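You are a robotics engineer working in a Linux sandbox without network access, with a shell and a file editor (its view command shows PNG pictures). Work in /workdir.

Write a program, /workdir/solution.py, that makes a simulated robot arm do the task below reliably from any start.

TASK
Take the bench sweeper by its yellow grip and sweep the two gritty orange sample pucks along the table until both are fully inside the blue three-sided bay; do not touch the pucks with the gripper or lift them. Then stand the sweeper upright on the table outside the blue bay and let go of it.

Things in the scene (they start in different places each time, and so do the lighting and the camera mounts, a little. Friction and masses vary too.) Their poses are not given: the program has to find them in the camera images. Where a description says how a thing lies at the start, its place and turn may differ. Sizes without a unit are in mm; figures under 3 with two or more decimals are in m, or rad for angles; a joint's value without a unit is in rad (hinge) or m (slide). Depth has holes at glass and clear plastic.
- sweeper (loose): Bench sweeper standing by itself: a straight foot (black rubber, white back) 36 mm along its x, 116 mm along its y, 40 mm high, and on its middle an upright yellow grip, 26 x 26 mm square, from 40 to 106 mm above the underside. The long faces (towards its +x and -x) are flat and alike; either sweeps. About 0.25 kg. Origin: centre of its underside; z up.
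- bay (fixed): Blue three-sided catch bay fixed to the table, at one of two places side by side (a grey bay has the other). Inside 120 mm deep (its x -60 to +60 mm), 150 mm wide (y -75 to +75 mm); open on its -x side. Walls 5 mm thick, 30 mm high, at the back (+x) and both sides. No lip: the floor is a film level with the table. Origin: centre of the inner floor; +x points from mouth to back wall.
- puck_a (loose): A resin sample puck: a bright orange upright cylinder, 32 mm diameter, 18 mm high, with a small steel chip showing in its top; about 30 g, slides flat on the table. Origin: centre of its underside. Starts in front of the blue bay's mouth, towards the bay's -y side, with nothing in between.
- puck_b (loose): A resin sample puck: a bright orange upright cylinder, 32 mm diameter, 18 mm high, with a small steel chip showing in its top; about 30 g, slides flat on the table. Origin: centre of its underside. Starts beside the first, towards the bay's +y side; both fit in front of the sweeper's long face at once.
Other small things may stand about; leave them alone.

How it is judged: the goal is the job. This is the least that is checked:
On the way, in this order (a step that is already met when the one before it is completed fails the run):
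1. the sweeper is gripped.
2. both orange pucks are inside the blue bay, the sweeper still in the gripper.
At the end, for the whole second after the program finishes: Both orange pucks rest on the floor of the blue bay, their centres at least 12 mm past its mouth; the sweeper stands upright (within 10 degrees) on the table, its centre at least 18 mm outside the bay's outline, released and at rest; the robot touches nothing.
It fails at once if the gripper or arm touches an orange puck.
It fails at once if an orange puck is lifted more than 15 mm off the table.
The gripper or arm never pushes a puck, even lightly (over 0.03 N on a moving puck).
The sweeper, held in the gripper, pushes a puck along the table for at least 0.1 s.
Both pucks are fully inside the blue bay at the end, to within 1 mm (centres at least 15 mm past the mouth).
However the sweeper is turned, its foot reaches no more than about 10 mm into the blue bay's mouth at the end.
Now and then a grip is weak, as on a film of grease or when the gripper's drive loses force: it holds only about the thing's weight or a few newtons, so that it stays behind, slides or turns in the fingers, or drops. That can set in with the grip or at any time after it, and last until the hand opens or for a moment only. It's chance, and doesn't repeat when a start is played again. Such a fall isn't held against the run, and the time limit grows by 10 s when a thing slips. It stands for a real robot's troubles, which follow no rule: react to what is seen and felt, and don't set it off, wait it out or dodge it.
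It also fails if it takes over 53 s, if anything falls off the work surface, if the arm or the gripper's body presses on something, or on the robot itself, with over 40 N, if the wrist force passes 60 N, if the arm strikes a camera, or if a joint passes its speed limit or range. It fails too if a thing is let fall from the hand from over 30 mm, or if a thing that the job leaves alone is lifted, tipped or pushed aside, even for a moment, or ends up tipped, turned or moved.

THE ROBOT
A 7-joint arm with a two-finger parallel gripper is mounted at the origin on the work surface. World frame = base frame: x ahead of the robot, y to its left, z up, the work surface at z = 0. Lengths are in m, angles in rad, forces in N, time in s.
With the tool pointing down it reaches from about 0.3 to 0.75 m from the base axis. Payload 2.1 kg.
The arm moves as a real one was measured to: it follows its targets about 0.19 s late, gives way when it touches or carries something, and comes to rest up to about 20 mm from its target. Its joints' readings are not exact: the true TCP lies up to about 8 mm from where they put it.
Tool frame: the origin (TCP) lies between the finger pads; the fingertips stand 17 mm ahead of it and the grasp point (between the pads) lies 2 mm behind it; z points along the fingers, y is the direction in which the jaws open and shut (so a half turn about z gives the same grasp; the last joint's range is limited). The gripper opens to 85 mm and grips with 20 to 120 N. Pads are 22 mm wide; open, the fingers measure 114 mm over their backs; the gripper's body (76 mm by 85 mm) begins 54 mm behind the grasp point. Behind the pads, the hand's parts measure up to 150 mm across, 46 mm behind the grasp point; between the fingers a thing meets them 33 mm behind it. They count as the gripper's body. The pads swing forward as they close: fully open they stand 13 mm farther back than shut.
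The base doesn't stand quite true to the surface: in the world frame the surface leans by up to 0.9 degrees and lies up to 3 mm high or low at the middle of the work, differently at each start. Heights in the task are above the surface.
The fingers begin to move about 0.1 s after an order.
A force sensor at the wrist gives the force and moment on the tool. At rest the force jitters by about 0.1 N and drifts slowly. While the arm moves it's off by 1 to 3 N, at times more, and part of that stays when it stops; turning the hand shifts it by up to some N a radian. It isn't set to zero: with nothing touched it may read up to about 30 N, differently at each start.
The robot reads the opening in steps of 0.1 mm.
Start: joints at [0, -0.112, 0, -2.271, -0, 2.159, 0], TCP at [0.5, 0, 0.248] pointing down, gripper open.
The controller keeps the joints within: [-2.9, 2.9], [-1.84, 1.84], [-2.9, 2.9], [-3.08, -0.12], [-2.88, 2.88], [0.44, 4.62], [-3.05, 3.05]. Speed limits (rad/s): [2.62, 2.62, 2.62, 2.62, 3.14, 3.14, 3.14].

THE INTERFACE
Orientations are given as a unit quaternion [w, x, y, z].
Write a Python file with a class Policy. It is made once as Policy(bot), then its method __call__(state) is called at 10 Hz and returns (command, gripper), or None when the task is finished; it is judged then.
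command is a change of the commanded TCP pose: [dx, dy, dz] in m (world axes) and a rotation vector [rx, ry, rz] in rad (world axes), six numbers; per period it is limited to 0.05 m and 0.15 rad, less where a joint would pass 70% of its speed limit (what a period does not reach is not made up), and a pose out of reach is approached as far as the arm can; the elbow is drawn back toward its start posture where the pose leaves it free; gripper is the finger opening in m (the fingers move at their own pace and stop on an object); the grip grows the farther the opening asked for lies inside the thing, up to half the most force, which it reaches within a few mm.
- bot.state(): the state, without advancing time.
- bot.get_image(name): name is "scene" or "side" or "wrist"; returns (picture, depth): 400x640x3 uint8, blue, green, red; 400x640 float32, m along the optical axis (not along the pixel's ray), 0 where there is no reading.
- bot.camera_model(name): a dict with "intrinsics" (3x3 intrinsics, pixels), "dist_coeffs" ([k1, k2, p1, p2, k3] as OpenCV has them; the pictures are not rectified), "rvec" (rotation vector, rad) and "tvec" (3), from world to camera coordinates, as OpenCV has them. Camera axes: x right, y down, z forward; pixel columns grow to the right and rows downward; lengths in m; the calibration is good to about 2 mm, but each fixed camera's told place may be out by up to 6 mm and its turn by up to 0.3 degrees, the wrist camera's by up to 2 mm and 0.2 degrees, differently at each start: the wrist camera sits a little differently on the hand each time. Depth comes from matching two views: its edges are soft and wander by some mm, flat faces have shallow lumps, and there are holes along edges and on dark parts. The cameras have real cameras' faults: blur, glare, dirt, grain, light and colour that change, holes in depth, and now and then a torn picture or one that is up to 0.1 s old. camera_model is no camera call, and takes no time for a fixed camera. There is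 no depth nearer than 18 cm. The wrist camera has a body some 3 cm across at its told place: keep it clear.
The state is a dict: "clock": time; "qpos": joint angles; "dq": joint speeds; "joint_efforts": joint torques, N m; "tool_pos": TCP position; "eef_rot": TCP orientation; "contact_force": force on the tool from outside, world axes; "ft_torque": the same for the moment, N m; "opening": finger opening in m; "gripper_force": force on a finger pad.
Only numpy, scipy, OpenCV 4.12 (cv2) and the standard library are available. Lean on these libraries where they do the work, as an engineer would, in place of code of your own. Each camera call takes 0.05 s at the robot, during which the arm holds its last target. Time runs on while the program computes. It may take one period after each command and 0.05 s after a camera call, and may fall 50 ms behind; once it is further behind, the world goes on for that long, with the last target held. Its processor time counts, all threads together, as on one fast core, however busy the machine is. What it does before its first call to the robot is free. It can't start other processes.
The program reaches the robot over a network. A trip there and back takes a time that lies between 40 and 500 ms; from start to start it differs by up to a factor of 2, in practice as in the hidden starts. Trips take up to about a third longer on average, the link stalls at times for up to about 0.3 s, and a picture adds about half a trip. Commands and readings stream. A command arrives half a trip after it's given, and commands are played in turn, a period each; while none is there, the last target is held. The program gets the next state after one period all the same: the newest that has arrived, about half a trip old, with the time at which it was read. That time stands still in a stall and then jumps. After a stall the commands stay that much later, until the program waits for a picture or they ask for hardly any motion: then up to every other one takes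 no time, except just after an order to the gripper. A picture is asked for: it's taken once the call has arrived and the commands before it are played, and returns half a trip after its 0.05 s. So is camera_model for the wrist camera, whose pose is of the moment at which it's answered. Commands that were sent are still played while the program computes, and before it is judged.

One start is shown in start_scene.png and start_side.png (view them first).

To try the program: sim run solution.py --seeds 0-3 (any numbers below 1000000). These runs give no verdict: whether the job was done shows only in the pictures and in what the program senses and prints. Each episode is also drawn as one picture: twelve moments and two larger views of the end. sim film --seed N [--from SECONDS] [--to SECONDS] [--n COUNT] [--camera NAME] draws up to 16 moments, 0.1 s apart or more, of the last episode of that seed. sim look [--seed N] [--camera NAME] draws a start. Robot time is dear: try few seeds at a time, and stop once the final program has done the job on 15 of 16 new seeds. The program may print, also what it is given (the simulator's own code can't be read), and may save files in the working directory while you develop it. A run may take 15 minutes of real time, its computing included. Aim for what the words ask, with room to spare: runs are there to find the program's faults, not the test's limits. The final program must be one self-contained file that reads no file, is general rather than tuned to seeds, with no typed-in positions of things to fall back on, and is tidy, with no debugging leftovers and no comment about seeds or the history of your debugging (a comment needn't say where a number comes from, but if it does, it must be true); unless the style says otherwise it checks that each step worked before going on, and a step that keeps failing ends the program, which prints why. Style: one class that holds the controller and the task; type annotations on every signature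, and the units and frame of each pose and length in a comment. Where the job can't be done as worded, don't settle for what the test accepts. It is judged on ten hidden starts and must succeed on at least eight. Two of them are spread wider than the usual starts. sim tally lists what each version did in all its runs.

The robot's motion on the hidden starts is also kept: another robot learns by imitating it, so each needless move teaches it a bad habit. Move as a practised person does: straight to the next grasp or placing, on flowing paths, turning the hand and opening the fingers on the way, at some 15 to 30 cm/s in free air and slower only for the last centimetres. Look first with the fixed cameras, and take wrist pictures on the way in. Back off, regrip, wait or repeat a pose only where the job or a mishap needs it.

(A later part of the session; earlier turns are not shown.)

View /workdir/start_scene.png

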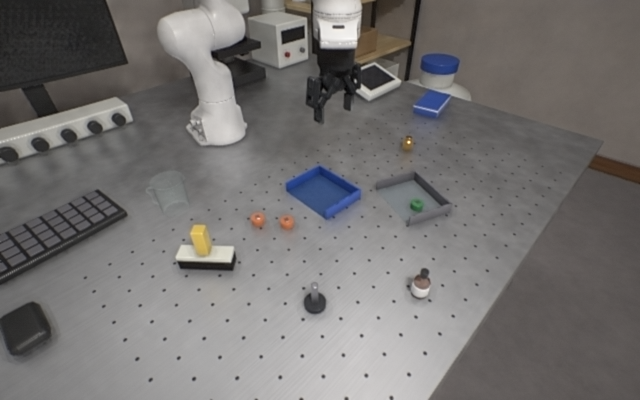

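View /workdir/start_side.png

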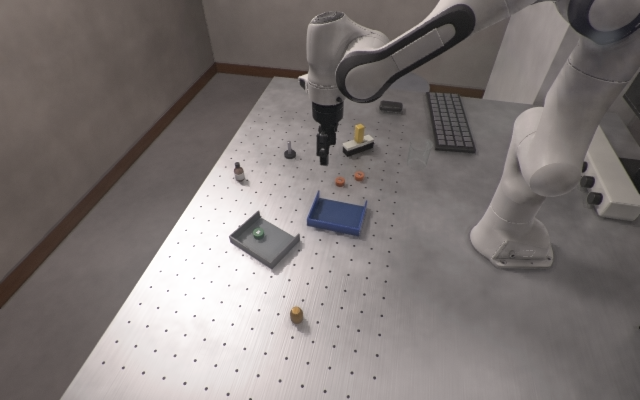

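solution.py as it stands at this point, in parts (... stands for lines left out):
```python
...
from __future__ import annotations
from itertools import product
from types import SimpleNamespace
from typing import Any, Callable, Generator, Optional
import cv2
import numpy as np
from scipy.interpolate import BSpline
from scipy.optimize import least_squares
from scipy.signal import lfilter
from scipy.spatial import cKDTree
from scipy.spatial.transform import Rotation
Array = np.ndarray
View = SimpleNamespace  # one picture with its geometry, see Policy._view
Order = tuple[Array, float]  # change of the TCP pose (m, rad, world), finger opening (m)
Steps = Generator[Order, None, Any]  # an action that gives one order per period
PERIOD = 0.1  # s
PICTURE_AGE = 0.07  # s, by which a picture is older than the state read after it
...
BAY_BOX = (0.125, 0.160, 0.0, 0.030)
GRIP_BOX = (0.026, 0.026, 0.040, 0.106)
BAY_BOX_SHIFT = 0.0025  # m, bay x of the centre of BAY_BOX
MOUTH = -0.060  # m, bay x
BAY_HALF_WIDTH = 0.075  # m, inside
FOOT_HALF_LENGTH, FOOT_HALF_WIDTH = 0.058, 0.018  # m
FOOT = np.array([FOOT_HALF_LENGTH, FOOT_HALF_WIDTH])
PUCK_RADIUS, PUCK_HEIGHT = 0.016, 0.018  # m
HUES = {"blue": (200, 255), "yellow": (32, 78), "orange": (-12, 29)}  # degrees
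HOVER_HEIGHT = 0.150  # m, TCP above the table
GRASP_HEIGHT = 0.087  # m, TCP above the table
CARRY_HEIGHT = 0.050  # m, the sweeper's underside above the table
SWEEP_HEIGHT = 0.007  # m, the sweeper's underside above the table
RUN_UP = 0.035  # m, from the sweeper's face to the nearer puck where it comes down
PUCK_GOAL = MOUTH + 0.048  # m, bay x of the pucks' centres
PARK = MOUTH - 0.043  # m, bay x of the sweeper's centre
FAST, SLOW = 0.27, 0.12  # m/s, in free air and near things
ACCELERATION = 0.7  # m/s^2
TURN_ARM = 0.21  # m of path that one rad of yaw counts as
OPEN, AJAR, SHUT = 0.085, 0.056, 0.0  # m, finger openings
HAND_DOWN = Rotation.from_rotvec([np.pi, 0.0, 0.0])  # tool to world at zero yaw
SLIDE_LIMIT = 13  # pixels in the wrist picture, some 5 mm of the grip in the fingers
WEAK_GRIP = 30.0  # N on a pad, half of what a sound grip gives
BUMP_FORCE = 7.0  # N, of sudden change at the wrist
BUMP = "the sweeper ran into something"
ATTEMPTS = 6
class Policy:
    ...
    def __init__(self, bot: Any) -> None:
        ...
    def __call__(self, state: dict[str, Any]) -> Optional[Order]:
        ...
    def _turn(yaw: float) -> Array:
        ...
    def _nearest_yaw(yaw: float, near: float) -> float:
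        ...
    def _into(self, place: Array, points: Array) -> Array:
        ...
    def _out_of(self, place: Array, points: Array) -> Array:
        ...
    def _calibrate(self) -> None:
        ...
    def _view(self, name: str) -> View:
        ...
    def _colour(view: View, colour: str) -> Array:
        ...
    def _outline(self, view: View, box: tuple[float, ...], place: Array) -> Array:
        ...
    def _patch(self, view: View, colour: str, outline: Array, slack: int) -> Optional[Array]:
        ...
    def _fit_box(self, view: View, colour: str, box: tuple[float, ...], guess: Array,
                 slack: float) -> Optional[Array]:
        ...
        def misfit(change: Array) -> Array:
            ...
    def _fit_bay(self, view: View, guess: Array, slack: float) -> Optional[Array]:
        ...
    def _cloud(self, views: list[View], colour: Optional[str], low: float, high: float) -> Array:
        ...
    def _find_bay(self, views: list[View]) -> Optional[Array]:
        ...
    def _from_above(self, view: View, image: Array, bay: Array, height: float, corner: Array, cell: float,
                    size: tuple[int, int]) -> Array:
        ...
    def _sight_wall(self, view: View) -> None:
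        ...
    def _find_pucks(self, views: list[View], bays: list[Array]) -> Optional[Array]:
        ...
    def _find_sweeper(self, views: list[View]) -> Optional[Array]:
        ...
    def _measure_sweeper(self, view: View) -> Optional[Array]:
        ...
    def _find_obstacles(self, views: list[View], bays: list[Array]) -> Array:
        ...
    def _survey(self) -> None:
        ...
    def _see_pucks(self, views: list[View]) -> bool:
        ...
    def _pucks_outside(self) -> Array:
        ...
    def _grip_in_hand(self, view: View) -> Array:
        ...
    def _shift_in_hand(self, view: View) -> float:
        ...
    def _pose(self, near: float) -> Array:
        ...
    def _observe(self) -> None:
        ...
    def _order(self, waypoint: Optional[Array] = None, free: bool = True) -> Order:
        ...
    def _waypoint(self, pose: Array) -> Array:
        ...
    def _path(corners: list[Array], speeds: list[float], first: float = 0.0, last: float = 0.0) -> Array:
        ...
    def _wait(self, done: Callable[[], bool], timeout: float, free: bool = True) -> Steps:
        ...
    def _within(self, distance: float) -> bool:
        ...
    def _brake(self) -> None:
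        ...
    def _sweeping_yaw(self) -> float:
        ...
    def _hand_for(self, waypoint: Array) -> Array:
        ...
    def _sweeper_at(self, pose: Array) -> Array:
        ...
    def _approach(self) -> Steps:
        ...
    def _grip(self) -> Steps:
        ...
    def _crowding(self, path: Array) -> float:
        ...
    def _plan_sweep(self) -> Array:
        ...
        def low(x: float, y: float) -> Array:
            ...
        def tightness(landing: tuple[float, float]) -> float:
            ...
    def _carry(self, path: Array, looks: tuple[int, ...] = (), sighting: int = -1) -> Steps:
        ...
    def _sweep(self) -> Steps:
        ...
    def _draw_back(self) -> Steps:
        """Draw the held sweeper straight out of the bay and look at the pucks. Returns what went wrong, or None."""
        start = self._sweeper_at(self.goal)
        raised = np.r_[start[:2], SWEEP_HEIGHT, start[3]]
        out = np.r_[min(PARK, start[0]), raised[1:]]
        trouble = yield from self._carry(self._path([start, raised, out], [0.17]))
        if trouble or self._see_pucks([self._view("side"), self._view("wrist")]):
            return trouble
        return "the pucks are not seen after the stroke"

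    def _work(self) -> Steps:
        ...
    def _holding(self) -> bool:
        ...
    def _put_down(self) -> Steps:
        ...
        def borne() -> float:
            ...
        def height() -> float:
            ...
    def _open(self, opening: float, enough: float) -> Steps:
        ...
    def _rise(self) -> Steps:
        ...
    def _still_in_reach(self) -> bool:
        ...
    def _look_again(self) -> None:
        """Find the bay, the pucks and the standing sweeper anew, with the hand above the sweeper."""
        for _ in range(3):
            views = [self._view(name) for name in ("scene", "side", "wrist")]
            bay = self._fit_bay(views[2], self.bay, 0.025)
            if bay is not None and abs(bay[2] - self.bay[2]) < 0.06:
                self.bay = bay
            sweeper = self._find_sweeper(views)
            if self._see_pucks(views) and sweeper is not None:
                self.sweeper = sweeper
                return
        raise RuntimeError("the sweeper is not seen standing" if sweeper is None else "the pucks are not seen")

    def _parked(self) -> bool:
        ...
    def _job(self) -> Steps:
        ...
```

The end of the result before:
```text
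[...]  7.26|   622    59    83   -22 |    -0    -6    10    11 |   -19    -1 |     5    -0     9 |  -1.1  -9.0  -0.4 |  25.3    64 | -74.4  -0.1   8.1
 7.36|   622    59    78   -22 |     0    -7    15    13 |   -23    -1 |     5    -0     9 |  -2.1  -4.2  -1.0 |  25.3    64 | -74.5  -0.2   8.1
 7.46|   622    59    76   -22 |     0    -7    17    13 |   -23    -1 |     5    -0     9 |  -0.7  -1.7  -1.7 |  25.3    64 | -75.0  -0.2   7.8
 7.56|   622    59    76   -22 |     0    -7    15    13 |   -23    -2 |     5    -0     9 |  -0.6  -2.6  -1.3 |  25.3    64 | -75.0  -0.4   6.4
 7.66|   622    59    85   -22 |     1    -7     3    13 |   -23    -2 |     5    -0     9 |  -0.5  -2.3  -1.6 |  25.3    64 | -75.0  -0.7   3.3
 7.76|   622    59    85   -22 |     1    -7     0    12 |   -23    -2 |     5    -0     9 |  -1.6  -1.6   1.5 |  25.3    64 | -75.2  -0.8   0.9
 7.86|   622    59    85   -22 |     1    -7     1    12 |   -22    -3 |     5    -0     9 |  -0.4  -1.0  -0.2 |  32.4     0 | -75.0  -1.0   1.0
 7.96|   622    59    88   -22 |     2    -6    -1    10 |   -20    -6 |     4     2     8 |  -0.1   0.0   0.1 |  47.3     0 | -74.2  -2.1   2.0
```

```bash
cd /workdir; python3 - <<'E'
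s=open('solution.py').read()
def rep(a,b):
    global s
    assert s.count(a)==1,a
    s=s.replace(a,b)
rep("self._fit_bay(views[2], self.bay, 0.025)","self._fit_bay(views[2], self.bay, 0.035)")
rep("out = np.r_[min(PARK, start[0]), raised[1:]]","square = self._nearest_yaw(np.pi / 2, start[3])  # rad, bay\n        out = np.r_[min(PARK, start[0]), raised[1:3], square]")
open('solution.py','w').write(s)
E
awk 'length>120{print FILENAME": "FNR}' solution.py; cat solution.py | sed -n 1,330p
```

```bash
cd /workdir; sed -n '330,$p' solution.py
```

```text
"""Sweep two orange pucks into the blue bay with the bench sweeper, then stand the sweeper outside.

Units are m, rad, N and s throughout. Frames:
  world  the robot's base frame, as the joint readings and the camera models give it.
  bay    origin at the centre of the blue bay's floor, +x from its mouth to its back wall.
A "place" is (x, y, yaw) on the table. A "waypoint" is (x, y, height above the table, yaw).
The yaw of the hand is the heading of its x axis, and that of the sweeper the heading of its foot's
length: they are equal while the jaws hold the grip across the thin side of the foot.
"""
from __future__ import annotations

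from itertools import product
from types import SimpleNamespace
from typing import Any, Callable, Generator, Optional

import cv2
import numpy as np
from scipy.interpolate import BSpline
from scipy.optimize import least_squares
from scipy.signal import lfilter
from scipy.spatial import cKDTree
from scipy.spatial.transform import Rotation

Array = np.ndarray
View = SimpleNamespace  # one picture with its geometry, see Policy._view
Order = tuple[Array, float]  # change of the TCP pose (m, rad, world), finger opening (m)
Steps = Generator[Order, None, Any]  # an action that gives one order per period

PERIOD = 0.1  # s
PICTURE_AGE = 0.07  # s, by which a picture is older than the state read after it

# Boxes are (length along the yaw, width, bottom, top), m above the table.
BAY_BOX = (0.125, 0.160, 0.0, 0.030)
GRIP_BOX = (0.026, 0.026, 0.040, 0.106)
BAY_BOX_SHIFT = 0.0025  # m, bay x of the centre of BAY_BOX
MOUTH = -0.060  # m, bay x
BAY_HALF_WIDTH = 0.075  # m, inside
FOOT_HALF_LENGTH, FOOT_HALF_WIDTH = 0.058, 0.018  # m
FOOT = np.array([FOOT_HALF_LENGTH, FOOT_HALF_WIDTH])
PUCK_RADIUS, PUCK_HEIGHT = 0.016, 0.018  # m

HUES = {"blue": (200, 255), "yellow": (32, 78), "orange": (-12, 29)}  # degrees

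HOVER_HEIGHT = 0.150  # m, TCP above the table
GRASP_HEIGHT = 0.087  # m, TCP above the table
CARRY_HEIGHT = 0.050  # m, the sweeper's underside above the table
SWEEP_HEIGHT = 0.007  # m, the sweeper's underside above the table
RUN_UP = 0.035  # m, from the sweeper's face to the nearer puck where it comes down
PUCK_GOAL = MOUTH + 0.048  # m, bay x of the pucks' centres
PARK = MOUTH - 0.043  # m, bay x of the sweeper's centre

FAST, SLOW = 0.27, 0.12  # m/s, in free air and near things
ACCELERATION = 0.7  # m/s^2
TURN_ARM = 0.21  # m of path that one rad of yaw counts as
OPEN, AJAR, SHUT = 0.085, 0.056, 0.0  # m, finger openings
HAND_DOWN = Rotation.from_rotvec([np.pi, 0.0, 0.0])  # tool to world at zero yaw
SLIDE_LIMIT = 13  # pixels in the wrist picture, some 5 mm of the grip in the fingers
WEAK_GRIP = 30.0  # N on a pad, half of what a sound grip gives
BUMP_FORCE = 7.0  # N, of sudden change at the wrist
BUMP = "the sweeper ran into something"
ATTEMPTS = 6


class Policy:
    """Perception, arm control and the order of the work."""

    def __init__(self, bot: Any) -> None:
        self.bot = bot
        self.state: dict[str, Any] = bot.state()
        self.cameras: dict[str, SimpleNamespace] = {}
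        self.table = np.zeros(3)  # z = table @ (x, y, 1), m, world
        self.bay = np.zeros(3)  # place, world
        self.bay_in: dict[str, Array] = {}  # the same as each fixed camera has it
        self.pucks = np.zeros((2, 2))  # centres (x, y), m, bay
        self.sweeper = np.zeros(3)  # place, world, where it was last seen standing
        self.obstacles = np.zeros((0, 3))  # points (x, y, height), m, bay, of the other things
        self.hold = np.zeros(3)  # the held sweeper's underside from the TCP, m, along hand x, y and up
        self.held_strip = np.zeros((0, 0))  # the wrist camera's sight of the grip when it was gripped
        self.held_opening = 0.0  # m

        # Arm poses are (x, y, z, tilt about x, tilt about y, yaw) of the TCP, m and rad, world.
        self.goal = self._pose(0.0)  # where the arm should be
        self.sent = self.goal.copy()  # where it is told to be
        self.offset = np.zeros(6)  # by how much it falls short of what it is told
        self.expected = [np.r_[self.state["clock"], self.goal]]  # (s, pose) of an arm that only lags
        self.observed_at = self.state["clock"]  # s
        self.trip = 0.0  # s, over the network and back
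        self.fingers = OPEN  # m, the opening asked for
        self.steps = self._job()

    def __call__(self, state: dict[str, Any]) -> Optional[Order]:
        self.state = state
        try:
            return next(self.steps, None)
        except RuntimeError as reason:
            print(f"Giving up: {reason}")
            return None

    # ---------------------------------------------------------------- geometry

    @staticmethod
    def _turn(yaw: float) -> Array:
        """2x2 rotation by yaw (rad)."""
        return np.array([[np.cos(yaw), -np.sin(yaw)], [np.sin(yaw), np.cos(yaw)]])

    @staticmethod
    def _nearest_yaw(yaw: float, near: float) -> float:
        """yaw plus the whole number of half turns that brings it closest to near (rad)."""
        return yaw - np.pi * np.round((yaw - near) / np.pi)

    def _into(self, place: Array, points: Array) -> Array:
        """World points (..., 2), m, in the frame of a place."""
        return (points - place[:2]) @ self._turn(place[2])

    def _out_of(self, place: Array, points: Array) -> Array:
        """Points (..., 2), m, in the frame of a place, in the world."""
        return points @ self._turn(place[2]).T + place[:2]

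    # -------------------------------------------------------------- perception

    def _calibrate(self) -> None:
        """Read the camera models. The arm must be at rest."""
        for name in ("scene", "side", "wrist"):
            asked = self.bot.state()["clock"]
            model = self.bot.camera_model(name)
            matrix, distortion = np.array(model["intrinsics"]), np.array(model["dist_coeffs"])
            rotation = Rotation.from_rotvec(np.ravel(model["rvec"])).inv()  # camera to world
            origin = -rotation.apply(np.ravel(model["tvec"]))  # m, world
            if name == "wrist":  # kept in the tool frame
                self.trip = float(np.clip(self.bot.state()["clock"] - asked, 0.04, 0.5))
                to_tool = Rotation.from_quat(self.state["eef_rot"], scalar_first=True).inv()
                rotation, origin = to_tool * rotation, to_tool.apply(origin - self.state["tool_pos"])
            grid = np.stack(np.meshgrid(np.arange(1.5, 640, 4), np.arange(1.5, 400, 4)), -1)
            rays = cv2.undistortPoints(grid.reshape(-1, 1, 2), matrix, distortion)
            rays = cv2.resize(rays.reshape(grid.shape).astype(np.float32), (640, 400))
            self.cameras[name] = SimpleNamespace(
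                matrix=matrix, distortion=distortion, rotation=rotation, origin=origin,
                rays=np.dstack([rays, np.ones((400, 640), np.float32)]))

    def _view(self, name: str) -> View:
        """Take a picture and work out its geometry.

        points: (400, 640, 3), m, world. table: the surface as this picture has it, like self.table.
        height: m above that surface, NaN without depth or out of the arm's reach.
        hue (degrees), saturation and value are balanced so that the table is grey.
        """
        before = self.bot.state()
        picture, depth = self.bot.get_image(name)
        self.state = after = self.bot.state()
        camera = self.cameras[name]
        rotation, origin = camera.rotation, camera.origin
        if name == "wrist":
            back = PICTURE_AGE / max(after["clock"] - before["clock"], PICTURE_AGE)
            tool = Rotation.from_quat([before["eef_rot"], after["eef_rot"]], scalar_first=True).mean([back, 1 - back])
            position = back * before["tool_pos"] + (1 - back) * after["tool_pos"]  # m, world
            rotation, origin = tool * rotation, tool.apply(origin) + position
        to_world = np.c_[rotation.as_matrix(), origin]
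        points = cv2.transform(camera.rays * depth[..., None], to_world)
        reach = np.hypot(points[..., 0], points[..., 1])
        valid = (depth > 0) & (reach > 0.25) & (reach < 0.85) & (points[..., 0] > 0.15)

        some = valid[::5, ::5]
        samples, colours = points[::5, ::5][some], picture[::5, ::5][some].astype(np.float32)
        basis = np.c_[samples[:, :2], np.ones(len(samples))]
        table, flat = self.table, np.zeros(len(samples), bool)
        for tolerance in (0.03, 0.012, 0.006, 0.004):  # m
            flat = np.abs(samples[:, 2] - basis @ table) < tolerance
            if flat.sum() > 100:
                table = np.linalg.lstsq(basis[flat], samples[flat, 2], rcond=None)[0]
        height = cv2.transform(points, np.array([[-table[0], -table[1], 1.0, -table[2]]]))

        grey = colours[flat & (colours.max(1) < 245) & (colours.min(1) > 15)]
        grey = grey[np.ptp(grey, axis=1) < 0.45 * grey.max(1)]
        tint = np.median(grey / grey.mean(1, keepdims=True), 0) if len(grey) > 30 else np.ones(3)
        balanced = cv2.transform(cv2.GaussianBlur(picture, (3, 3), 0).astype(np.float32), np.diag(1 / tint))
        balanced = np.minimum(balanced, np.float32(255 / tint.max()))  # glare stays white
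        hue, saturation, value = cv2.split(cv2.cvtColor(balanced, cv2.COLOR_BGR2HSV))
        return View(name=name, camera=camera, rotation=rotation.as_matrix(), origin=origin, points=points,
                    table=table, height=np.where(valid, height, np.nan), hue=hue, value=value,
                    saturation=saturation * value / (value + 20))  # damped in the dark, where it is noise

    @staticmethod
    def _colour(view: View, colour: str) -> Array:
        """The saturation of each pixel that has this colour's hue, 0 elsewhere."""
        low, high = HUES[colour]
        return view.saturation * (((view.hue > low) & (view.hue < high)) | (view.hue > low + 360))

    def _outline(self, view: View, box: tuple[float, ...], place: Array) -> Array:
        """Convex outline (pixels, counter-clockwise) of a box that stands at a place (world)."""
        corners = np.array([[x, y, z] for x in (-box[0] / 2, box[0] / 2)
                            for y in (-box[1] / 2, box[1] / 2) for z in box[2:]])
        corners[:, :2] = self._out_of(place, corners[:, :2]) - np.outer(corners[:, 2], view.table[:2])
        corners[:, 2] += corners[:, :2] @ view.table[:2] + view.table[2]
        seen = (corners - view.origin) @ view.rotation
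        seen[:, 2] = np.maximum(seen[:, 2], 0.02)
        seen[:, :2] = np.clip(seen[:, :2], -1.2 * seen[:, 2:], 1.2 * seen[:, 2:])  # range of the lens model
        pixels = cv2.projectPoints(seen, np.zeros(3), np.zeros(3), view.camera.matrix, view.camera.distortion)[0]
        return pixels[cv2.convexHull(pixels.astype(np.float32), returnPoints=False).ravel(), 0]

    def _patch(self, view: View, colour: str, outline: Array, slack: int) -> Optional[Array]:
        """Convex hull (pixels) of the patch of a colour within slack pixels of an outline."""
        region = np.zeros(view.hue.shape, np.uint8)
        cv2.fillConvexPoly(region, outline.astype(np.int32), 1)
        cv2.polylines(region, [outline.astype(np.int32)], True, 1, 2 * slack)
        strength = self._colour(view, colour) * region
        tinted = strength[strength > 0.12]
        if len(tinted) < 30:
            return None
        mask = (strength > max(0.1, 0.55 * np.median(tinted))).astype(np.uint8)
        mask = cv2.morphologyEx(mask, cv2.MORPH_OPEN, np.ones((2, 2), np.uint8), anchor=(0, 0))
        pieces = cv2.findContours(mask, cv2.RETR_EXTERNAL, cv2.CHAIN_APPROX_SIMPLE, offset=(1, 1))[0]
        areas = np.array([cv2.contourArea(piece) for piece in pieces])
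        if len(pieces) == 0 or areas.max() < 20:
            return None
        large = [piece for piece, area in zip(pieces, areas) if area > 0.1 * areas.max()]
        return cv2.convexHull(np.vstack(large))[:, 0].astype(float)

    def _fit_box(self, view: View, colour: str, box: tuple[float, ...], guess: Array,
                 slack: float) -> Optional[Array]:
        """Place (world) at which a box matches its coloured patch, within about slack (m) of a guess."""
        distance = np.linalg.norm(np.r_[guess[:2], box[3]] - view.origin)  # m
        pixel = distance / view.camera.matrix[0, 0]  # m
        hull = self._patch(view, colour, self._outline(view, box, guess), int(slack / pixel))
        if hull is None:
            return None
        ring = np.vstack([hull, hull[:1]])
        along = np.r_[0, np.cumsum(np.linalg.norm(np.diff(ring, axis=0), axis=1))]
        marks = np.linspace(0, along[-1], 100, endpoint=False)
        rim = np.c_[np.interp(marks, along, ring[:, 0]), np.interp(marks, along, ring[:, 1])]
        rim = rim[((rim > 4) & (rim < (635, 395))).all(1)]
        if len(rim) < 30:
            return None

        def misfit(change: Array) -> Array:
            """Pixels by which the rim lies outside; change is (x mm, y mm, yaw degrees, blur pixels)."""
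            outline = self._outline(view, box, guess + change[:3] * (1e-3, 1e-3, np.pi / 180))
            edges = np.roll(outline, -1, 0) - outline
            normals = edges[:, ::-1] * (1, -1) / (np.linalg.norm(edges, axis=1, keepdims=True) + 1e-9)
            outside = (rim @ normals.T - (outline * normals).sum(1)).max(1)
            return np.r_[outside - change[3], change * (0.1, 0.1, 0.1, 2.0)]

        change = np.zeros(4)
        for loss, scale in (("soft_l1", 2.0), ("cauchy", 1.0)):
            fit = least_squares(misfit, change, loss=loss, f_scale=scale, max_nfev=12, ftol=1e-3)
            change = fit.x
        if np.mean(np.abs(fit.fun[:-4]) < 2.0) < 0.5:
            return None
        return guess + change[:3] * (1e-3, 1e-3, np.pi / 180)

    def _fit_bay(self, view: View, guess: Array, slack: float) -> Optional[Array]:
        """Place (world) of the bay as one picture has it, within about slack (m) of a guess."""
        centre = np.r_[self._out_of(guess, np.array([BAY_BOX_SHIFT, 0.0])), guess[2]]
        outline = self._outline(view, BAY_BOX, centre).astype(np.float32)
        frame = np.array([[0, 0], [640, 0], [640, 400], [0, 400]], np.float32)
        if cv2.intersectConvexConvex(outline, frame)[0] < 0.9 * cv2.contourArea(outline):
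            return None
        fit = self._fit_box(view, "blue", BAY_BOX, centre, slack)
        if fit is not None and (np.linalg.norm(fit[:2] - centre[:2]) > slack or abs(fit[2] - centre[2]) > 0.2):
            return None
        return None if fit is None else np.r_[self._out_of(fit, np.array([-BAY_BOX_SHIFT, 0.0])), fit[2]]

    def _cloud(self, views: list[View], colour: Optional[str], low: float, high: float) -> Array:
        """Points (x, y, height), m, world, between two heights (m), of one colour or of any."""
        clouds = []
        for view in views:
            chosen = (view.height > low) & (view.height < high)
            if colour is not None:
                chosen &= self._colour(view, colour) > (0.25 if colour == "blue" else 0.12)
            cloud = np.c_[view.points[chosen][:, :2], view.height[chosen]]
            clouds.append(cloud[::8] if view.name == "wrist" else cloud)  # alike in density
        return np.vstack(clouds)

    def _find_bay(self, views: list[View]) -> Optional[Array]:
        """Rough place (world) at which blue walls make the bay's U."""
        cell, corner = 0.008, np.array([0.0, -0.96])  # plan of the table: m, m (world)
        cells = np.round((self._cloud(views, "blue", 0.012, 0.04)[:, :2] - corner) / cell).astype(int)
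        plan = np.zeros((240, 120), np.float32)
        plan[cells[:, 1], cells[:, 0]] = 1
        steps = np.arange(-14, 15) * cell
        patch = np.stack(np.meshgrid(steps, steps), -1)
        best, most = None, 0.3
        for yaw in np.radians(np.arange(0, 360, 10)):
            x, y = np.moveaxis(patch @ self._turn(yaw), -1, 0)
            beyond = np.maximum(x - BAY_BOX[0] / 2, np.abs(y) - BAY_BOX[1] / 2)  # m outside the walls
            walls = (np.abs(beyond + 0.002) < 0.007) & (x > MOUTH)
            floor = (beyond < -0.02) & (x > MOUTH)
            _, score, _, peak = cv2.minMaxLoc(cv2.filter2D(plan, -1, walls / walls.sum() - floor / floor.sum()))
            if score > most:
                best, most = np.r_[corner + cell * np.array(peak), yaw], score
        return best

    def _from_above(self, view: View, image: Array, bay: Array, height: float, corner: Array, cell: float,
                    size: tuple[int, int]) -> Array:
        """A view's image laid on a level at a height (m). Columns run along bay x and rows along bay y.

        bay: its place (world). corner: (x, y) of the first cell, m, bay. cell: m. size: columns, rows.
        """
        flat = self._out_of(bay, corner + cell * np.array([[1, 0], [0, 1], [0, 0]]))
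        seen = (np.c_[flat, flat @ view.table[:2] + view.table[2] + height] - view.origin) @ view.rotation
        homography = np.c_[seen[0] - seen[2], seen[1] - seen[2], seen[2]]
        maps = cv2.initUndistortRectifyMap(view.camera.matrix, view.camera.distortion,
                                           np.linalg.inv(homography), np.eye(3), size, cv2.CV_32FC1)
        return cv2.remap(image, *maps, cv2.INTER_LINEAR)

    def _sight_wall(self, view: View) -> None:
        """Correct the bay's sideways place by the outer edge of the wall that the wrist camera heads for."""
        side = np.sign(self._into(self.bay, view.origin[:2])[1])
        expected = side * BAY_BOX[1] / 2  # m, bay y
        plan = self._from_above(view, self._colour(view, "blue"), self.bay, BAY_BOX[3],
                                np.array([MOUTH + 0.012, expected - 0.03]), 0.001, (30, 61))
        profile = plan.mean(1)
        fall = side * (profile[:-4] - profile[4:])
        if fall.max() > 0.12:
            error = 0.001 * (fall.argmax() + 2) - 0.03  # m, bay y
            self.bay = np.r_[self._out_of(self.bay, np.array([0.0, error])), self.bay[2]]

    def _find_pucks(self, views: list[View], bays: list[Array]) -> Optional[Array]:
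        """Centres (2, 2), m, bay, of the pucks. bays: the bay's place (world) as each view has it."""
        cell, corner, size = 0.002, np.array([-0.36, -0.12]), (210, 120)  # plan of the table: m, m (bay), cells
        plan = np.zeros(size[::-1], np.float32)
        for view, bay in zip(views, bays):
            orange = np.clip(self._colour(view, "orange") * 3 - 0.3, 0, 1) * ~(view.height > 0.03)
            plan += self._from_above(view, orange, bay, 0.65 * PUCK_HEIGHT, corner, cell, size)
        disc = cv2.getStructuringElement(cv2.MORPH_ELLIPSE, (17, 17)).astype(np.float32)
        match = cv2.GaussianBlur(cv2.filter2D(plan, -1, disc / disc.sum()), (0, 0), 1.0)
        centres = []
        for _ in range(2):
            _, score, _, peak = cv2.minMaxLoc(match)
            if score < 0.35:
                return None
```

```text
                return None
            centres.append(corner + cell * np.array(peak))
            cv2.circle(match, peak, int(1.8 * PUCK_RADIUS / cell), 0.0, -1)
        return np.array(centres)

    def _find_sweeper(self, views: list[View]) -> Optional[Array]:
        """Place (world) of the sweeper, if it stands upright."""
        grip = self._cloud(views, "yellow", 0.06, 0.115)[:, :2]
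        if len(grip) < 15:  # glare can wash the colour out
            grip = self._cloud(views, None, 0.085, 0.112)[:, :2]
        if len(grip) < 15:
            return None
        near = np.linalg.norm(grip - grip[::len(grip) // 60 + 1, None], axis=2) < 0.03
        grip = grip[near[near.sum(1).argmax()]]
        if len(grip) < 15:
            return None
        centre = np.percentile(grip, (5, 95), axis=0).mean(0)
        foot = self._cloud(views, None, 0.033, 0.05)[:, :2]
        foot = foot[np.linalg.norm(foot - centre, axis=1) < FOOT_HALF_LENGTH + 0.012] - centre
        yaws = np.radians(np.arange(0, 180, 3))
        across = np.abs(foot @ np.array([-np.sin(yaws), np.cos(yaws)]))
        return np.r_[centre, yaws[np.exp(-(across / FOOT_HALF_WIDTH) ** 2).sum(0).argmax()]]

    def _measure_sweeper(self, view: View) -> Optional[Array]:
        """Place (world) of the sweeper in a wrist picture from above: by its foot's depth, else by its grip."""
        rough = self._find_sweeper([view])
        if rough is None or np.linalg.norm(rough[:2] - self.sweeper[:2]) > 0.04:
            rough = self.sweeper
        foot = view.points[(view.height > 0.034) & (view.height < 0.046)][:, :2]
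        foot = foot[(np.abs(self._into(rough, foot)) < FOOT + 0.015).all(1)]
        if len(foot) > 500:
            axis = np.linalg.eigh(np.cov(foot.T))[1][:, 1]
            frame = np.r_[rough[:2], np.arctan2(axis[1], axis[0])]
            low, high = np.percentile(self._into(frame, foot), (1, 99), axis=0)
            if (np.abs(high - low - 2 * FOOT) < (0.01, 0.007)).all():
                return np.r_[self._out_of(frame, (low + high) / 2), frame[2]]
        return self._fit_box(view, "yellow", GRIP_BOX, rough, 0.02)

    def _find_obstacles(self, views: list[View], bays: list[Array]) -> Array:
        """Points (x, y, height), m, bay, of what stands on the table besides the sweeper and the pucks."""
        clouds = [self._cloud([view], None, 0.015, 0.14) for view in views]
        cloud = np.vstack([np.c_[self._into(bay, part[:, :2]), part[:, 2]] for bay, part in zip(bays, clouds)])
        mine = (np.abs(self._into(self.sweeper, np.vstack(clouds)[:, :2])) < FOOT + 0.022).all(1)
        mine |= cKDTree(self.pucks).query(cloud[:, :2])[0] < PUCK_RADIUS + 0.015
        cloud = cloud[~mine]
        cloud = cloud[cKDTree(cloud).query(cloud, k=[7])[0][:, 0] < 0.007]  # drops stray depth readings
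        return np.unique(np.round(cloud / 0.005), axis=0) * 0.005

    def _survey(self) -> None:
        """Find the table, the bay, the pucks and the sweeper from the start pose."""
        for _ in range(3):
            views = [self._view(name) for name in ("scene", "side", "wrist")]
            rough = self._find_bay(views)
            fits = [None] if rough is None else [self._fit_bay(view, rough, 0.025) for view in views]
            found = [fit for fit in fits if fit is not None]
            if not found:
                missing = "the blue bay"
                continue
            middle = np.median(found, axis=0)
            bays = [middle if fit is None else fit for fit in fits]
            pucks, sweeper = self._find_pucks(views, bays), self._find_sweeper(views)
            if pucks is None or sweeper is None:
                missing = "two orange pucks" if pucks is None else "the sweeper"
                continue
            # The wrist camera shares the errors of the joint readings, so it is the one to steer by.
            self.table = views[2].table
            self.bay = np.r_[bays[2][:2], middle[2]]
            self.bay_in = {view.name: bay for view, bay in zip(views[:2], bays)}
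            self.pucks, self.sweeper = pucks, sweeper
            self.obstacles = self._find_obstacles(views, bays)
            return
        raise RuntimeError(f"cannot see {missing}")

    def _see_pucks(self, views: list[View]) -> bool:
        """Update the pucks' centres; False if they are not both seen."""
        pucks = self._find_pucks(views, [self.bay_in.get(view.name, self.bay) for view in views])
        if pucks is not None:
            self.pucks = pucks
        return pucks is not None

    def _pucks_outside(self) -> Array:
        """Centres (n, 2), m, bay, of the pucks that are not well inside the bay."""
        inside = (self.pucks[:, 0] > MOUTH + PUCK_RADIUS + 0.008) & (np.abs(self.pucks[:, 1]) < BAY_HALF_WIDTH)
        return self.pucks[~inside]

    def _grip_in_hand(self, view: View) -> Array:
        """The strip between the fingers in a wrist picture: 1 grip, -1 not grip, 0 too dark to tell."""
        strip = np.s_[150:, 300:345]
        other = (view.saturation[strip] < 0.07) | (view.hue[strip] > 120)
        return (self._colour(view, "yellow")[strip] > 0.2).astype(int) - (other & (view.value[strip] > 35))

    def _shift_in_hand(self, view: View) -> float:
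        """Pixels by which the two ends of the grip's image have moved, together, since it was gripped."""
        return np.sum(self._grip_in_hand(view) * self.held_strip < 0) / self.held_strip.shape[1]

    # ------------------------------------------------------------- arm control

    def _pose(self, near: float) -> Array:
        """The arm's pose as last read, its yaw within a half turn of near (rad)."""
        turn = Rotation.from_quat(self.state["eef_rot"], scalar_first=True) * HAND_DOWN.inv()
        yaw, about_y, about_x = turn.as_euler("zyx")
        return np.r_[self.state["tool_pos"], about_x, about_y, near + (yaw - near + np.pi) % (2 * np.pi) - np.pi]

    def _observe(self) -> None:
        """Learn the offset that friction and load cause. Along the path it cannot be told from delay."""
        if self.state["clock"] <= self.observed_at:
            return
        self.observed_at = self.state["clock"]
        history = np.array(self.expected[-20:])
        moment = self.observed_at - self.trip - 0.15  # s
        before, now, after = np.array([np.interp(moment + np.array([-0.15, 0.0, 0.15]), history[:, 0], column)
                                       for column in history[:, 1:].T]).T
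        scale = np.array([1, 1, 1, 0.1, 0.1, 0.1])  # m per unit
        error = (now - self._pose(now[5]) - self.offset) * scale
        travel = (after - before) * scale
        error -= travel * (travel @ error) / (travel @ travel + 0.004 ** 2)
        limit = np.array([0.02, 0.02, 0.02, 0.04, 0.04, 0.04])
        self.offset = np.clip(self.offset + 0.3 * np.clip(error, -0.006, 0.006) / scale, -limit, limit)

    def _order(self, waypoint: Optional[Array] = None, free: bool = True) -> Order:
        """One period's order towards a waypoint (TCP, world), or the last. free: nothing is touched."""
        if waypoint is not None:
            x, y, height, yaw = waypoint
            self.goal = np.array([x, y, height + self.table @ (x, y, 1.0), 0.0, 0.0, yaw])
        if free:
            self._observe()
        step = self.goal + self.offset - self.sent
        step /= max(1.0, np.linalg.norm(step[:3]) / 0.049, np.linalg.norm(step[3:]) / 0.148)
        old, new = (Rotation.from_euler("zyx", pose[:2:-1]) for pose in (self.sent, self.sent + step))
        self.sent = self.sent + step
        last = self.expected[-1]
        clock = max(last[0] + PERIOD, self.state["clock"])
        self.expected.append(np.r_[clock, self.sent + (last[1:] - self.sent) * 0.5 ** ((clock - last[0]) / PERIOD)])
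        return np.r_[step[:3], (new * old.inv()).as_rotvec()], self.fingers

    def _waypoint(self, pose: Array) -> Array:
        """The waypoint (TCP, world) of an arm pose."""
        return np.r_[pose[:2], pose[2] - self.table @ (*pose[:2], 1.0), pose[5]]

    @staticmethod
    def _path(corners: list[Array], speeds: list[float], first: float = 0.0, last: float = 0.0) -> Array:
        """Waypoints, one per period, on a curve from the first corner to the last that rounds the others.

        speeds: m/s near each corner, the last also for the corners after it. first, last: m/s at the curve's ends.
        """
        degree = min(2, len(corners) - 1)
        spans = len(corners) - degree
        knots = np.r_[np.zeros(degree), np.arange(spans + 1), np.full(degree, spans)]
        speeds = speeds + speeds[-1:] * (len(corners) - len(speeds))
        curve = BSpline(knots, np.c_[np.array(corners), speeds], degree)(np.linspace(0, spans, 40 * spans))
        lengths = np.linalg.norm(np.diff(curve[:, :4], axis=0) * (1, 1, 1, TURN_ARM), axis=1) + 1e-9
        gained = 2 * ACCELERATION * np.r_[0, np.cumsum(lengths)]
        squared = np.r_[first, curve[1:-1, 4], last] ** 2
        squared = np.minimum.accumulate(squared - gained) + gained
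        squared = np.minimum.accumulate((squared + gained)[::-1])[::-1] - gained
        speed = np.sqrt(np.maximum(squared, 1e-12))
        times = np.r_[0, np.cumsum(2 * lengths / (speed[1:] + speed[:-1]))]
        ticks = np.linspace(0, times[-1], int(np.ceil(times[-1] / PERIOD)) + 1)[1:]
        return np.column_stack([np.interp(ticks, times, column) for column in curve[:, :4].T])

    def _wait(self, done: Callable[[], bool], timeout: float, free: bool = True) -> Steps:
        """Hold the goal until done() or for timeout (s) and a network trip; returns done()."""
        for _ in range(round((timeout + self.trip) / PERIOD)):
            if done():
                return True
            yield self._order(free=free)
        return done()

    def _within(self, distance: float) -> bool:
        """Whether the TCP is within a distance (m) of its goal."""
        return np.linalg.norm(self.state["tool_pos"] - self.goal[:3]) < distance

    def _brake(self) -> None:
        """Bring the goal, which runs ahead of the arm, back to it."""
        here = self._pose(self.goal[5])
        self.goal = here + 0.3 * (self.goal - here)

    # ---------------------------------------------------------------- the task

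    def _sweeping_yaw(self) -> float:
        """Yaw (rad, world) of the hand with the sweeper's long face square to the bay."""
        return self._nearest_yaw(self.bay[2] + np.pi / 2, 0.0)

    def _hand_for(self, waypoint: Array) -> Array:
        """The TCP's waypoint (world) that puts the held sweeper's underside at a waypoint (bay)."""
        yaw = waypoint[3] + self.bay[2]
        centre = self._out_of(self.bay, waypoint[:2]) - self._turn(yaw) @ self.hold[:2]
        return np.r_[centre, waypoint[2] - self.hold[2], yaw]

    def _sweeper_at(self, pose: Array) -> Array:
        """The waypoint (bay) of the held sweeper's underside at an arm pose."""
        x, y, height, yaw = self._waypoint(pose)
        centre = self._into(self.bay, self._out_of(np.array([x, y, yaw]), self.hold[:2]))
        return np.r_[centre, height + self.hold[2], yaw - self.bay[2]]

    def _approach(self) -> Steps:
        """Bring the open hand over the sweeper and find it from there. Returns what went wrong, or None."""
        start = self._waypoint(self.goal)
        yaw = self._nearest_yaw(self.sweeper[2], (start[3] + self._sweeping_yaw()) / 2)
        hover = np.r_[self.sweeper[:2], HOVER_HEIGHT, yaw]
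        above = np.r_[self.sweeper[:2], max(HOVER_HEIGHT, start[2] - 0.03), yaw]
        for waypoint in self._path([start, above, hover], [FAST], last=SLOW):
            yield self._order(waypoint)
        yield from self._wait(lambda: np.linalg.norm(self.state["tool_pos"][:2] - hover[:2]) < 0.025, 1.0)
        for _ in range(3):
            place = self._measure_sweeper(self._view("wrist"))
            if place is not None:
                self.sweeper = place
                return None
        return "the wrist camera does not find the sweeper"

    def _grip(self) -> Steps:
        """Come down around the grip and close on it. Returns what went wrong, or None."""
        start = self._waypoint(self.goal)
        grasp = np.r_[self.sweeper[:2], GRASP_HEIGHT, self._nearest_yaw(self.sweeper[2], start[3])]
        above = np.r_[grasp[:2], 0.9 * start[2] + 0.1 * GRASP_HEIGHT, grasp[3]]
        self.fingers = AJAR
        rest = self.state["contact_force"]
        for waypoint in self._path([start, above, grasp], [0.17, 0.17, SLOW], first=SLOW):
            yield self._order(waypoint)
            if self.state["contact_force"][2] - rest[2] > BUMP_FORCE:
                self._brake()
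                return "the fingers met something on the way down"
        if not (yield from self._wait(lambda: self._within(0.018), 1.0)):
            return "the hand did not get down to the grip"

        self.fingers = SHUT
        yield from self._wait(lambda: self.state["opening"] < 0.04, 1.0)
        yield from self._wait(lambda: self.state["gripper_force"] > 15, 0.5, free=False)
        view = self._view("wrist")
        if abs(self.state["opening"] - GRIP_BOX[1]) > 0.004:
            return "the fingers did not close on the grip"
        if self.state["gripper_force"] < WEAK_GRIP:
            return "the grip is weak"
        hand = self._waypoint(self._pose(grasp[3]))[[0, 1, 3]]
        along = self._into(hand, self.sweeper[:2])[0]  # m; across, the jaws centre it
        self.hold = np.array([along, 0.0, view.table @ (*hand[:2], 1.0) - self.state["tool_pos"][2]])
        self.held_strip, self.held_opening = self._grip_in_hand(view), self.state["opening"]
        return None

    def _crowding(self, path: Array) -> float:
        """How far (m, weighted) the foot lacks room at waypoints (bay); 0 if it has enough.

        Passing over a thing counts too, though less: a sweeper that slips would land on it.
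        """
        things = self.obstacles[cKDTree(path[:, :2]).query(self.obstacles[:, :2])[0] < 0.085]
        radii = np.r_[np.zeros(len(things)), PUCK_RADIUS, PUCK_RADIUS]
        things = np.vstack([things, np.c_[self.pucks, [PUCK_HEIGHT] * 2]])
        beyond = np.array([np.abs(self._into(place, things[:, :2])) - FOOT for place in path[:, [0, 1, 3]]])
        beside = np.linalg.norm(np.maximum(beyond, 0), axis=2) + np.minimum(beyond.max(2), 0) - radii
        over = path[:, 2:3] - things[:, 2]
        return max(0.0, 0.012 - beside.min()) + 10 * max(0.0, 0.015 - np.maximum(beside, over).min())

    def _plan_sweep(self) -> Array:
        """Waypoints (bay) of the sweeper from where it is, behind the pucks and into the bay."""
        pucks = self._pucks_outside()
        start = self._sweeper_at(self.goal)
        yaw = self._sweeping_yaw() - self.bay[2]

        def low(x: float, y: float) -> Array:
            """The waypoint (bay) of the stroke at (x, y), m."""
            return np.array([x, y, SWEEP_HEIGHT, yaw])

        reach = FOOT_HALF_WIDTH + PUCK_RADIUS  # m, from the sweeper's centre to a puck's that it pushes
        cover = FOOT_HALF_LENGTH - 0.016  # m, off centre, up to which a puck is safely before the face
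        middle = (pucks[:, 1].max() + pucks[:, 1].min()) / 2  # m, bay y
        play = max(0.0, cover - np.ptp(pucks[:, 1]) / 2)  # m, to either side of it
        line = np.clip(0.0, middle - play, middle + play)  # m, bay y
        end = low(PUCK_GOAL - reach, 0.0)
        contact = min(pucks[:, 0].min() - reach, end[0] - 0.01)  # m, bay x
        entry = low(max(contact + 0.005, MOUTH - 0.05), 0.0)

        if -0.012 < contact - start[0] < 2 * RUN_UP and abs(start[1] - line) < 0.03 and abs(start[3] - yaw) < 0.25:
            corners = [start, np.r_[start[:2], SWEEP_HEIGHT + 0.002, start[3]]]  # it is behind the pucks already
            if abs(start[1] - line) > 0.008 and start[0] > contact - 0.02:  # but needs room to line up
                corners += [corners[1] - (0.025, 0, 0, 0), low(start[0] - 0.025, line)]
            ahead = [corner for corner in (low(contact, line), entry) if corner[0] > corners[-1][0]]
            return self._path(corners + ahead + [end], [SLOW])

        def tightness(landing: tuple[float, float]) -> float:
            """Cost (m) of coming down with this run-up and bay y (m); the lagging arm comes down a little short."""
            spots = np.array([low(contact - landing[0] - short, landing[1]) for short in (0.0, 0.012)])
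            return self._crowding(spots) + 0.5 * abs(landing[1] - line) + 0.5 * (RUN_UP - landing[0])

        lines = (line, *np.linspace(middle - play, middle + play, 7))
        run_up, y = min(product((RUN_UP, 0.025, 0.016), lines), key=tightness)
        down = low(contact - run_up, y)
        gentle = SLOW * run_up / RUN_UP  # m/s, so that it is down before it meets a puck
        bows = [(0.0, 0.0), (-0.025, 0.0), (0.0, 0.04), (0.0, -0.04), (0.03, 0.0), (-0.05, 0.0), (-0.08, 0.0)]  # m, bay
        best, least = None, np.inf
        for height, bow in product(CARRY_HEIGHT * np.array([1, 1.4, 2]), bows):
            lifted = np.r_[start[:2], height + 0.01, start[3]]
            behind = np.r_[down[:2], height - 0.01, yaw]
            via = (lifted + behind) / 2 + (*bow, 0, 0)
            path = self._path([start, lifted, via, behind, down, low(contact, y), entry, end],
                              [0.15, 0.2, FAST, 1.5 * gentle, gentle, gentle, SLOW])
            lagging = start + lfilter([0.45], [1, -0.55], path - start, axis=0)  # as the arm will follow it
            crowding = self._crowding(lagging[lagging[:, 2] > PUCK_HEIGHT - 0.003])
            cost = crowding + 0.1 * np.hypot(*bow) + 0.3 * height  # m
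            if cost < least:
                best, least = path, cost
            if crowding == 0:
                break
        return best

    def _carry(self, path: Array, looks: tuple[int, ...] = (), sighting: int = -1) -> Steps:
        """Move the held sweeper along waypoints (bay), and check the grip all the way.

        After the waypoints numbered in looks it is checked by eye; at sighting, the bay's wall too.
        Returns what went wrong, or None.
        """
        usual = self.state["contact_force"]  # N, world; follows the sensor's drift
        for index, waypoint in enumerate(path):
            yield self._order(self._hand_for(waypoint))
            change = self.state["contact_force"] - usual
            usual = usual + 0.1 * change
            trouble = None
            if abs(self.state["opening"] - self.held_opening) > 0.003:
                trouble = "the sweeper moved in the fingers"
            elif self.state["gripper_force"] < WEAK_GRIP:
                trouble = "the grip went weak"
            elif np.linalg.norm(change) > BUMP_FORCE:
                trouble = BUMP
            elif index in (*looks, sighting):
                view = self._view("wrist")
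                if index == sighting:
                    self._sight_wall(view)
                if self._shift_in_hand(view) > SLIDE_LIMIT:
                    trouble = "the sweeper slid in the fingers"
            if trouble:
                self._brake()
                return trouble
        return None

    def _sweep(self) -> Steps:
        """Sweep the pucks into the bay. Returns what went wrong, or None."""
        path = self._plan_sweep()
        path = np.vstack([path, path[-1]])  # the arm lags, and would turn back short of the end
        coming_down = np.flatnonzero(path[:, 2] > 0.6 * CARRY_HEIGHT)[-1:]
        before_mouth = np.flatnonzero(path[:, 0] < MOUTH - 0.068)
        sighting = before_mouth[-1] if len(before_mouth) else -1
        return (yield from self._carry(path, (*coming_down, len(path) - 1), sighting))

    def _draw_back(self) -> Steps:
        """Draw the held sweeper straight out of the bay and look at the pucks. Returns what went wrong, or None."""
        start = self._sweeper_at(self.goal)
        raised = np.r_[start[:2], SWEEP_HEIGHT, start[3]]
        square = self._nearest_yaw(np.pi / 2, start[3])  # rad, bay
        out = np.r_[min(PARK, start[0]), raised[1:3], square]
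        trouble = yield from self._carry(self._path([start, raised, out], [0.17]))
        if trouble or self._see_pucks([self._view("side"), self._view("wrist")]):
            return trouble
        return "the pucks are not seen after the stroke"

    def _work(self) -> Steps:
        """With the sweeper in hand, get both pucks in and it out. Returns what went wrong, or None."""
        for _ in range(2):
            trouble = (yield from self._sweep()) if len(self._pucks_outside()) else None
            trouble = trouble or (yield from self._draw_back())
            if trouble or not len(self._pucks_outside()):
                return trouble
        return "a puck stays outside"

    def _holding(self) -> bool:
        """Whether there is something between the closed fingers."""
        return self.fingers == SHUT and self.state["opening"] > GRIP_BOX[1] / 2

    def _put_down(self) -> Steps:
        """Lower the sweeper, while it is in the fingers, until the table takes it."""
        start = self._waypoint(self.goal)
        rest = self.state["contact_force"][2]  # N
        standing = -self.hold[2]  # m, TCP above the table

        def borne() -> float:
            """N that the table has taken."""
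            return self.state["contact_force"][2] - rest

        def height() -> float:
            """m of the underside above the table, if it has not slid."""
            return self._waypoint(self._pose(0.0))[2] - standing

        for waypoint in self._path([start, np.r_[start[:2], standing - 0.009, start[3]]], [0.09, 0.04]):
            if not self._holding() or borne() > 4:
                break
            yield self._order(waypoint, free=False)
        yield from self._wait(lambda: not self._holding() or borne() > 4 or height() < -0.001
                              or (borne() > 1.5 and height() < 0.004), 0.6, free=False)
        self.goal[2] = max(self.goal[2], self.state["tool_pos"][2] - 0.003)

    def _open(self, opening: float, enough: float) -> Steps:
        """Ask for a finger opening (m) and wait until it is at least enough (m)."""
        self.fingers = opening
        if not (yield from self._wait(lambda: self.state["opening"] > enough, 1.5, free=False)):
            raise RuntimeError("the fingers do not open")

    def _rise(self) -> Steps:
        """Lift the hand straight up, clear of the grip."""
        start = self._waypoint(self.goal)
        for waypoint in self._path([start, np.r_[start[:2], max(start[2], HOVER_HEIGHT), start[3]]], [0.2]):
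            yield self._order(waypoint)
        yield from self._wait(lambda: self._within(0.025), 0.6)

    def _still_in_reach(self) -> bool:
        """Whether the sweeper stands between the opened fingers; if so, update its and the pucks' places."""
        views = [self._view("side"), self._view("wrist")]
        hand = self._waypoint(self._pose(self.goal[5]))[[0, 1, 3]]
        place = self._fit_box(views[1], "yellow", GRIP_BOX, hand, 0.015)
        if place is None or np.linalg.norm(place[:2] - hand[:2]) > 0.012 or not self._see_pucks(views):
            return False
        self.sweeper = np.r_[place[:2], hand[2]]
        return True

    def _look_again(self) -> None:
        """Find the bay, the pucks and the standing sweeper anew, with the hand above the sweeper."""
        for _ in range(3):
            views = [self._view(name) for name in ("scene", "side", "wrist")]
            bay = self._fit_bay(views[2], self.bay, 0.035)
            if bay is not None and abs(bay[2] - self.bay[2]) < 0.06:
                self.bay = bay
            sweeper = self._find_sweeper(views)
            if self._see_pucks(views) and sweeper is not None:
                self.sweeper = sweeper
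                return
        raise RuntimeError("the sweeper is not seen standing" if sweeper is None else "the pucks are not seen")

    def _parked(self) -> bool:
        """Whether the sweeper's foot stands wholly before the bay's mouth."""
        foot = np.array([[x, y] for x in (-1, 1) for y in (-1, 1)]) * FOOT
        return self._into(self.bay, self._out_of(self.sweeper, foot))[:, 0].max() < MOUTH - 0.003

    def _job(self) -> Steps:
        """The whole task; after a mishap the sweeper is stood down, looked at and gripped anew."""
        self._calibrate()
        self._survey()
        in_reach = False
        for _ in range(ATTEMPTS):
            trouble = None if in_reach else (yield from self._approach())
            trouble = trouble or (yield from self._grip())
            if trouble is None:
                trouble = yield from self._work()
                yield from self._put_down()
            if trouble:
                print(f"Mishap: {trouble}.")
            if self._holding():
                yield from self._open(AJAR if trouble else OPEN, 0.036)
                finished = not len(self._pucks_outside()) and self._sweeper_at(self.goal)[0] < PARK + 0.012
                in_reach = trouble not in (None, BUMP) and not finished and self._still_in_reach()
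                if in_reach:
                    continue
            in_reach = False
            yield from self._rise()
            yield from self._open(OPEN, 0.036)
            self._look_again()
            if not len(self._pucks_outside()) and self._parked():
                print("Both pucks are in the bay and the sweeper stands outside it.")
                return
        yield from self._rise()
        raise RuntimeError(f"not done after {ATTEMPTS} attempts")
```

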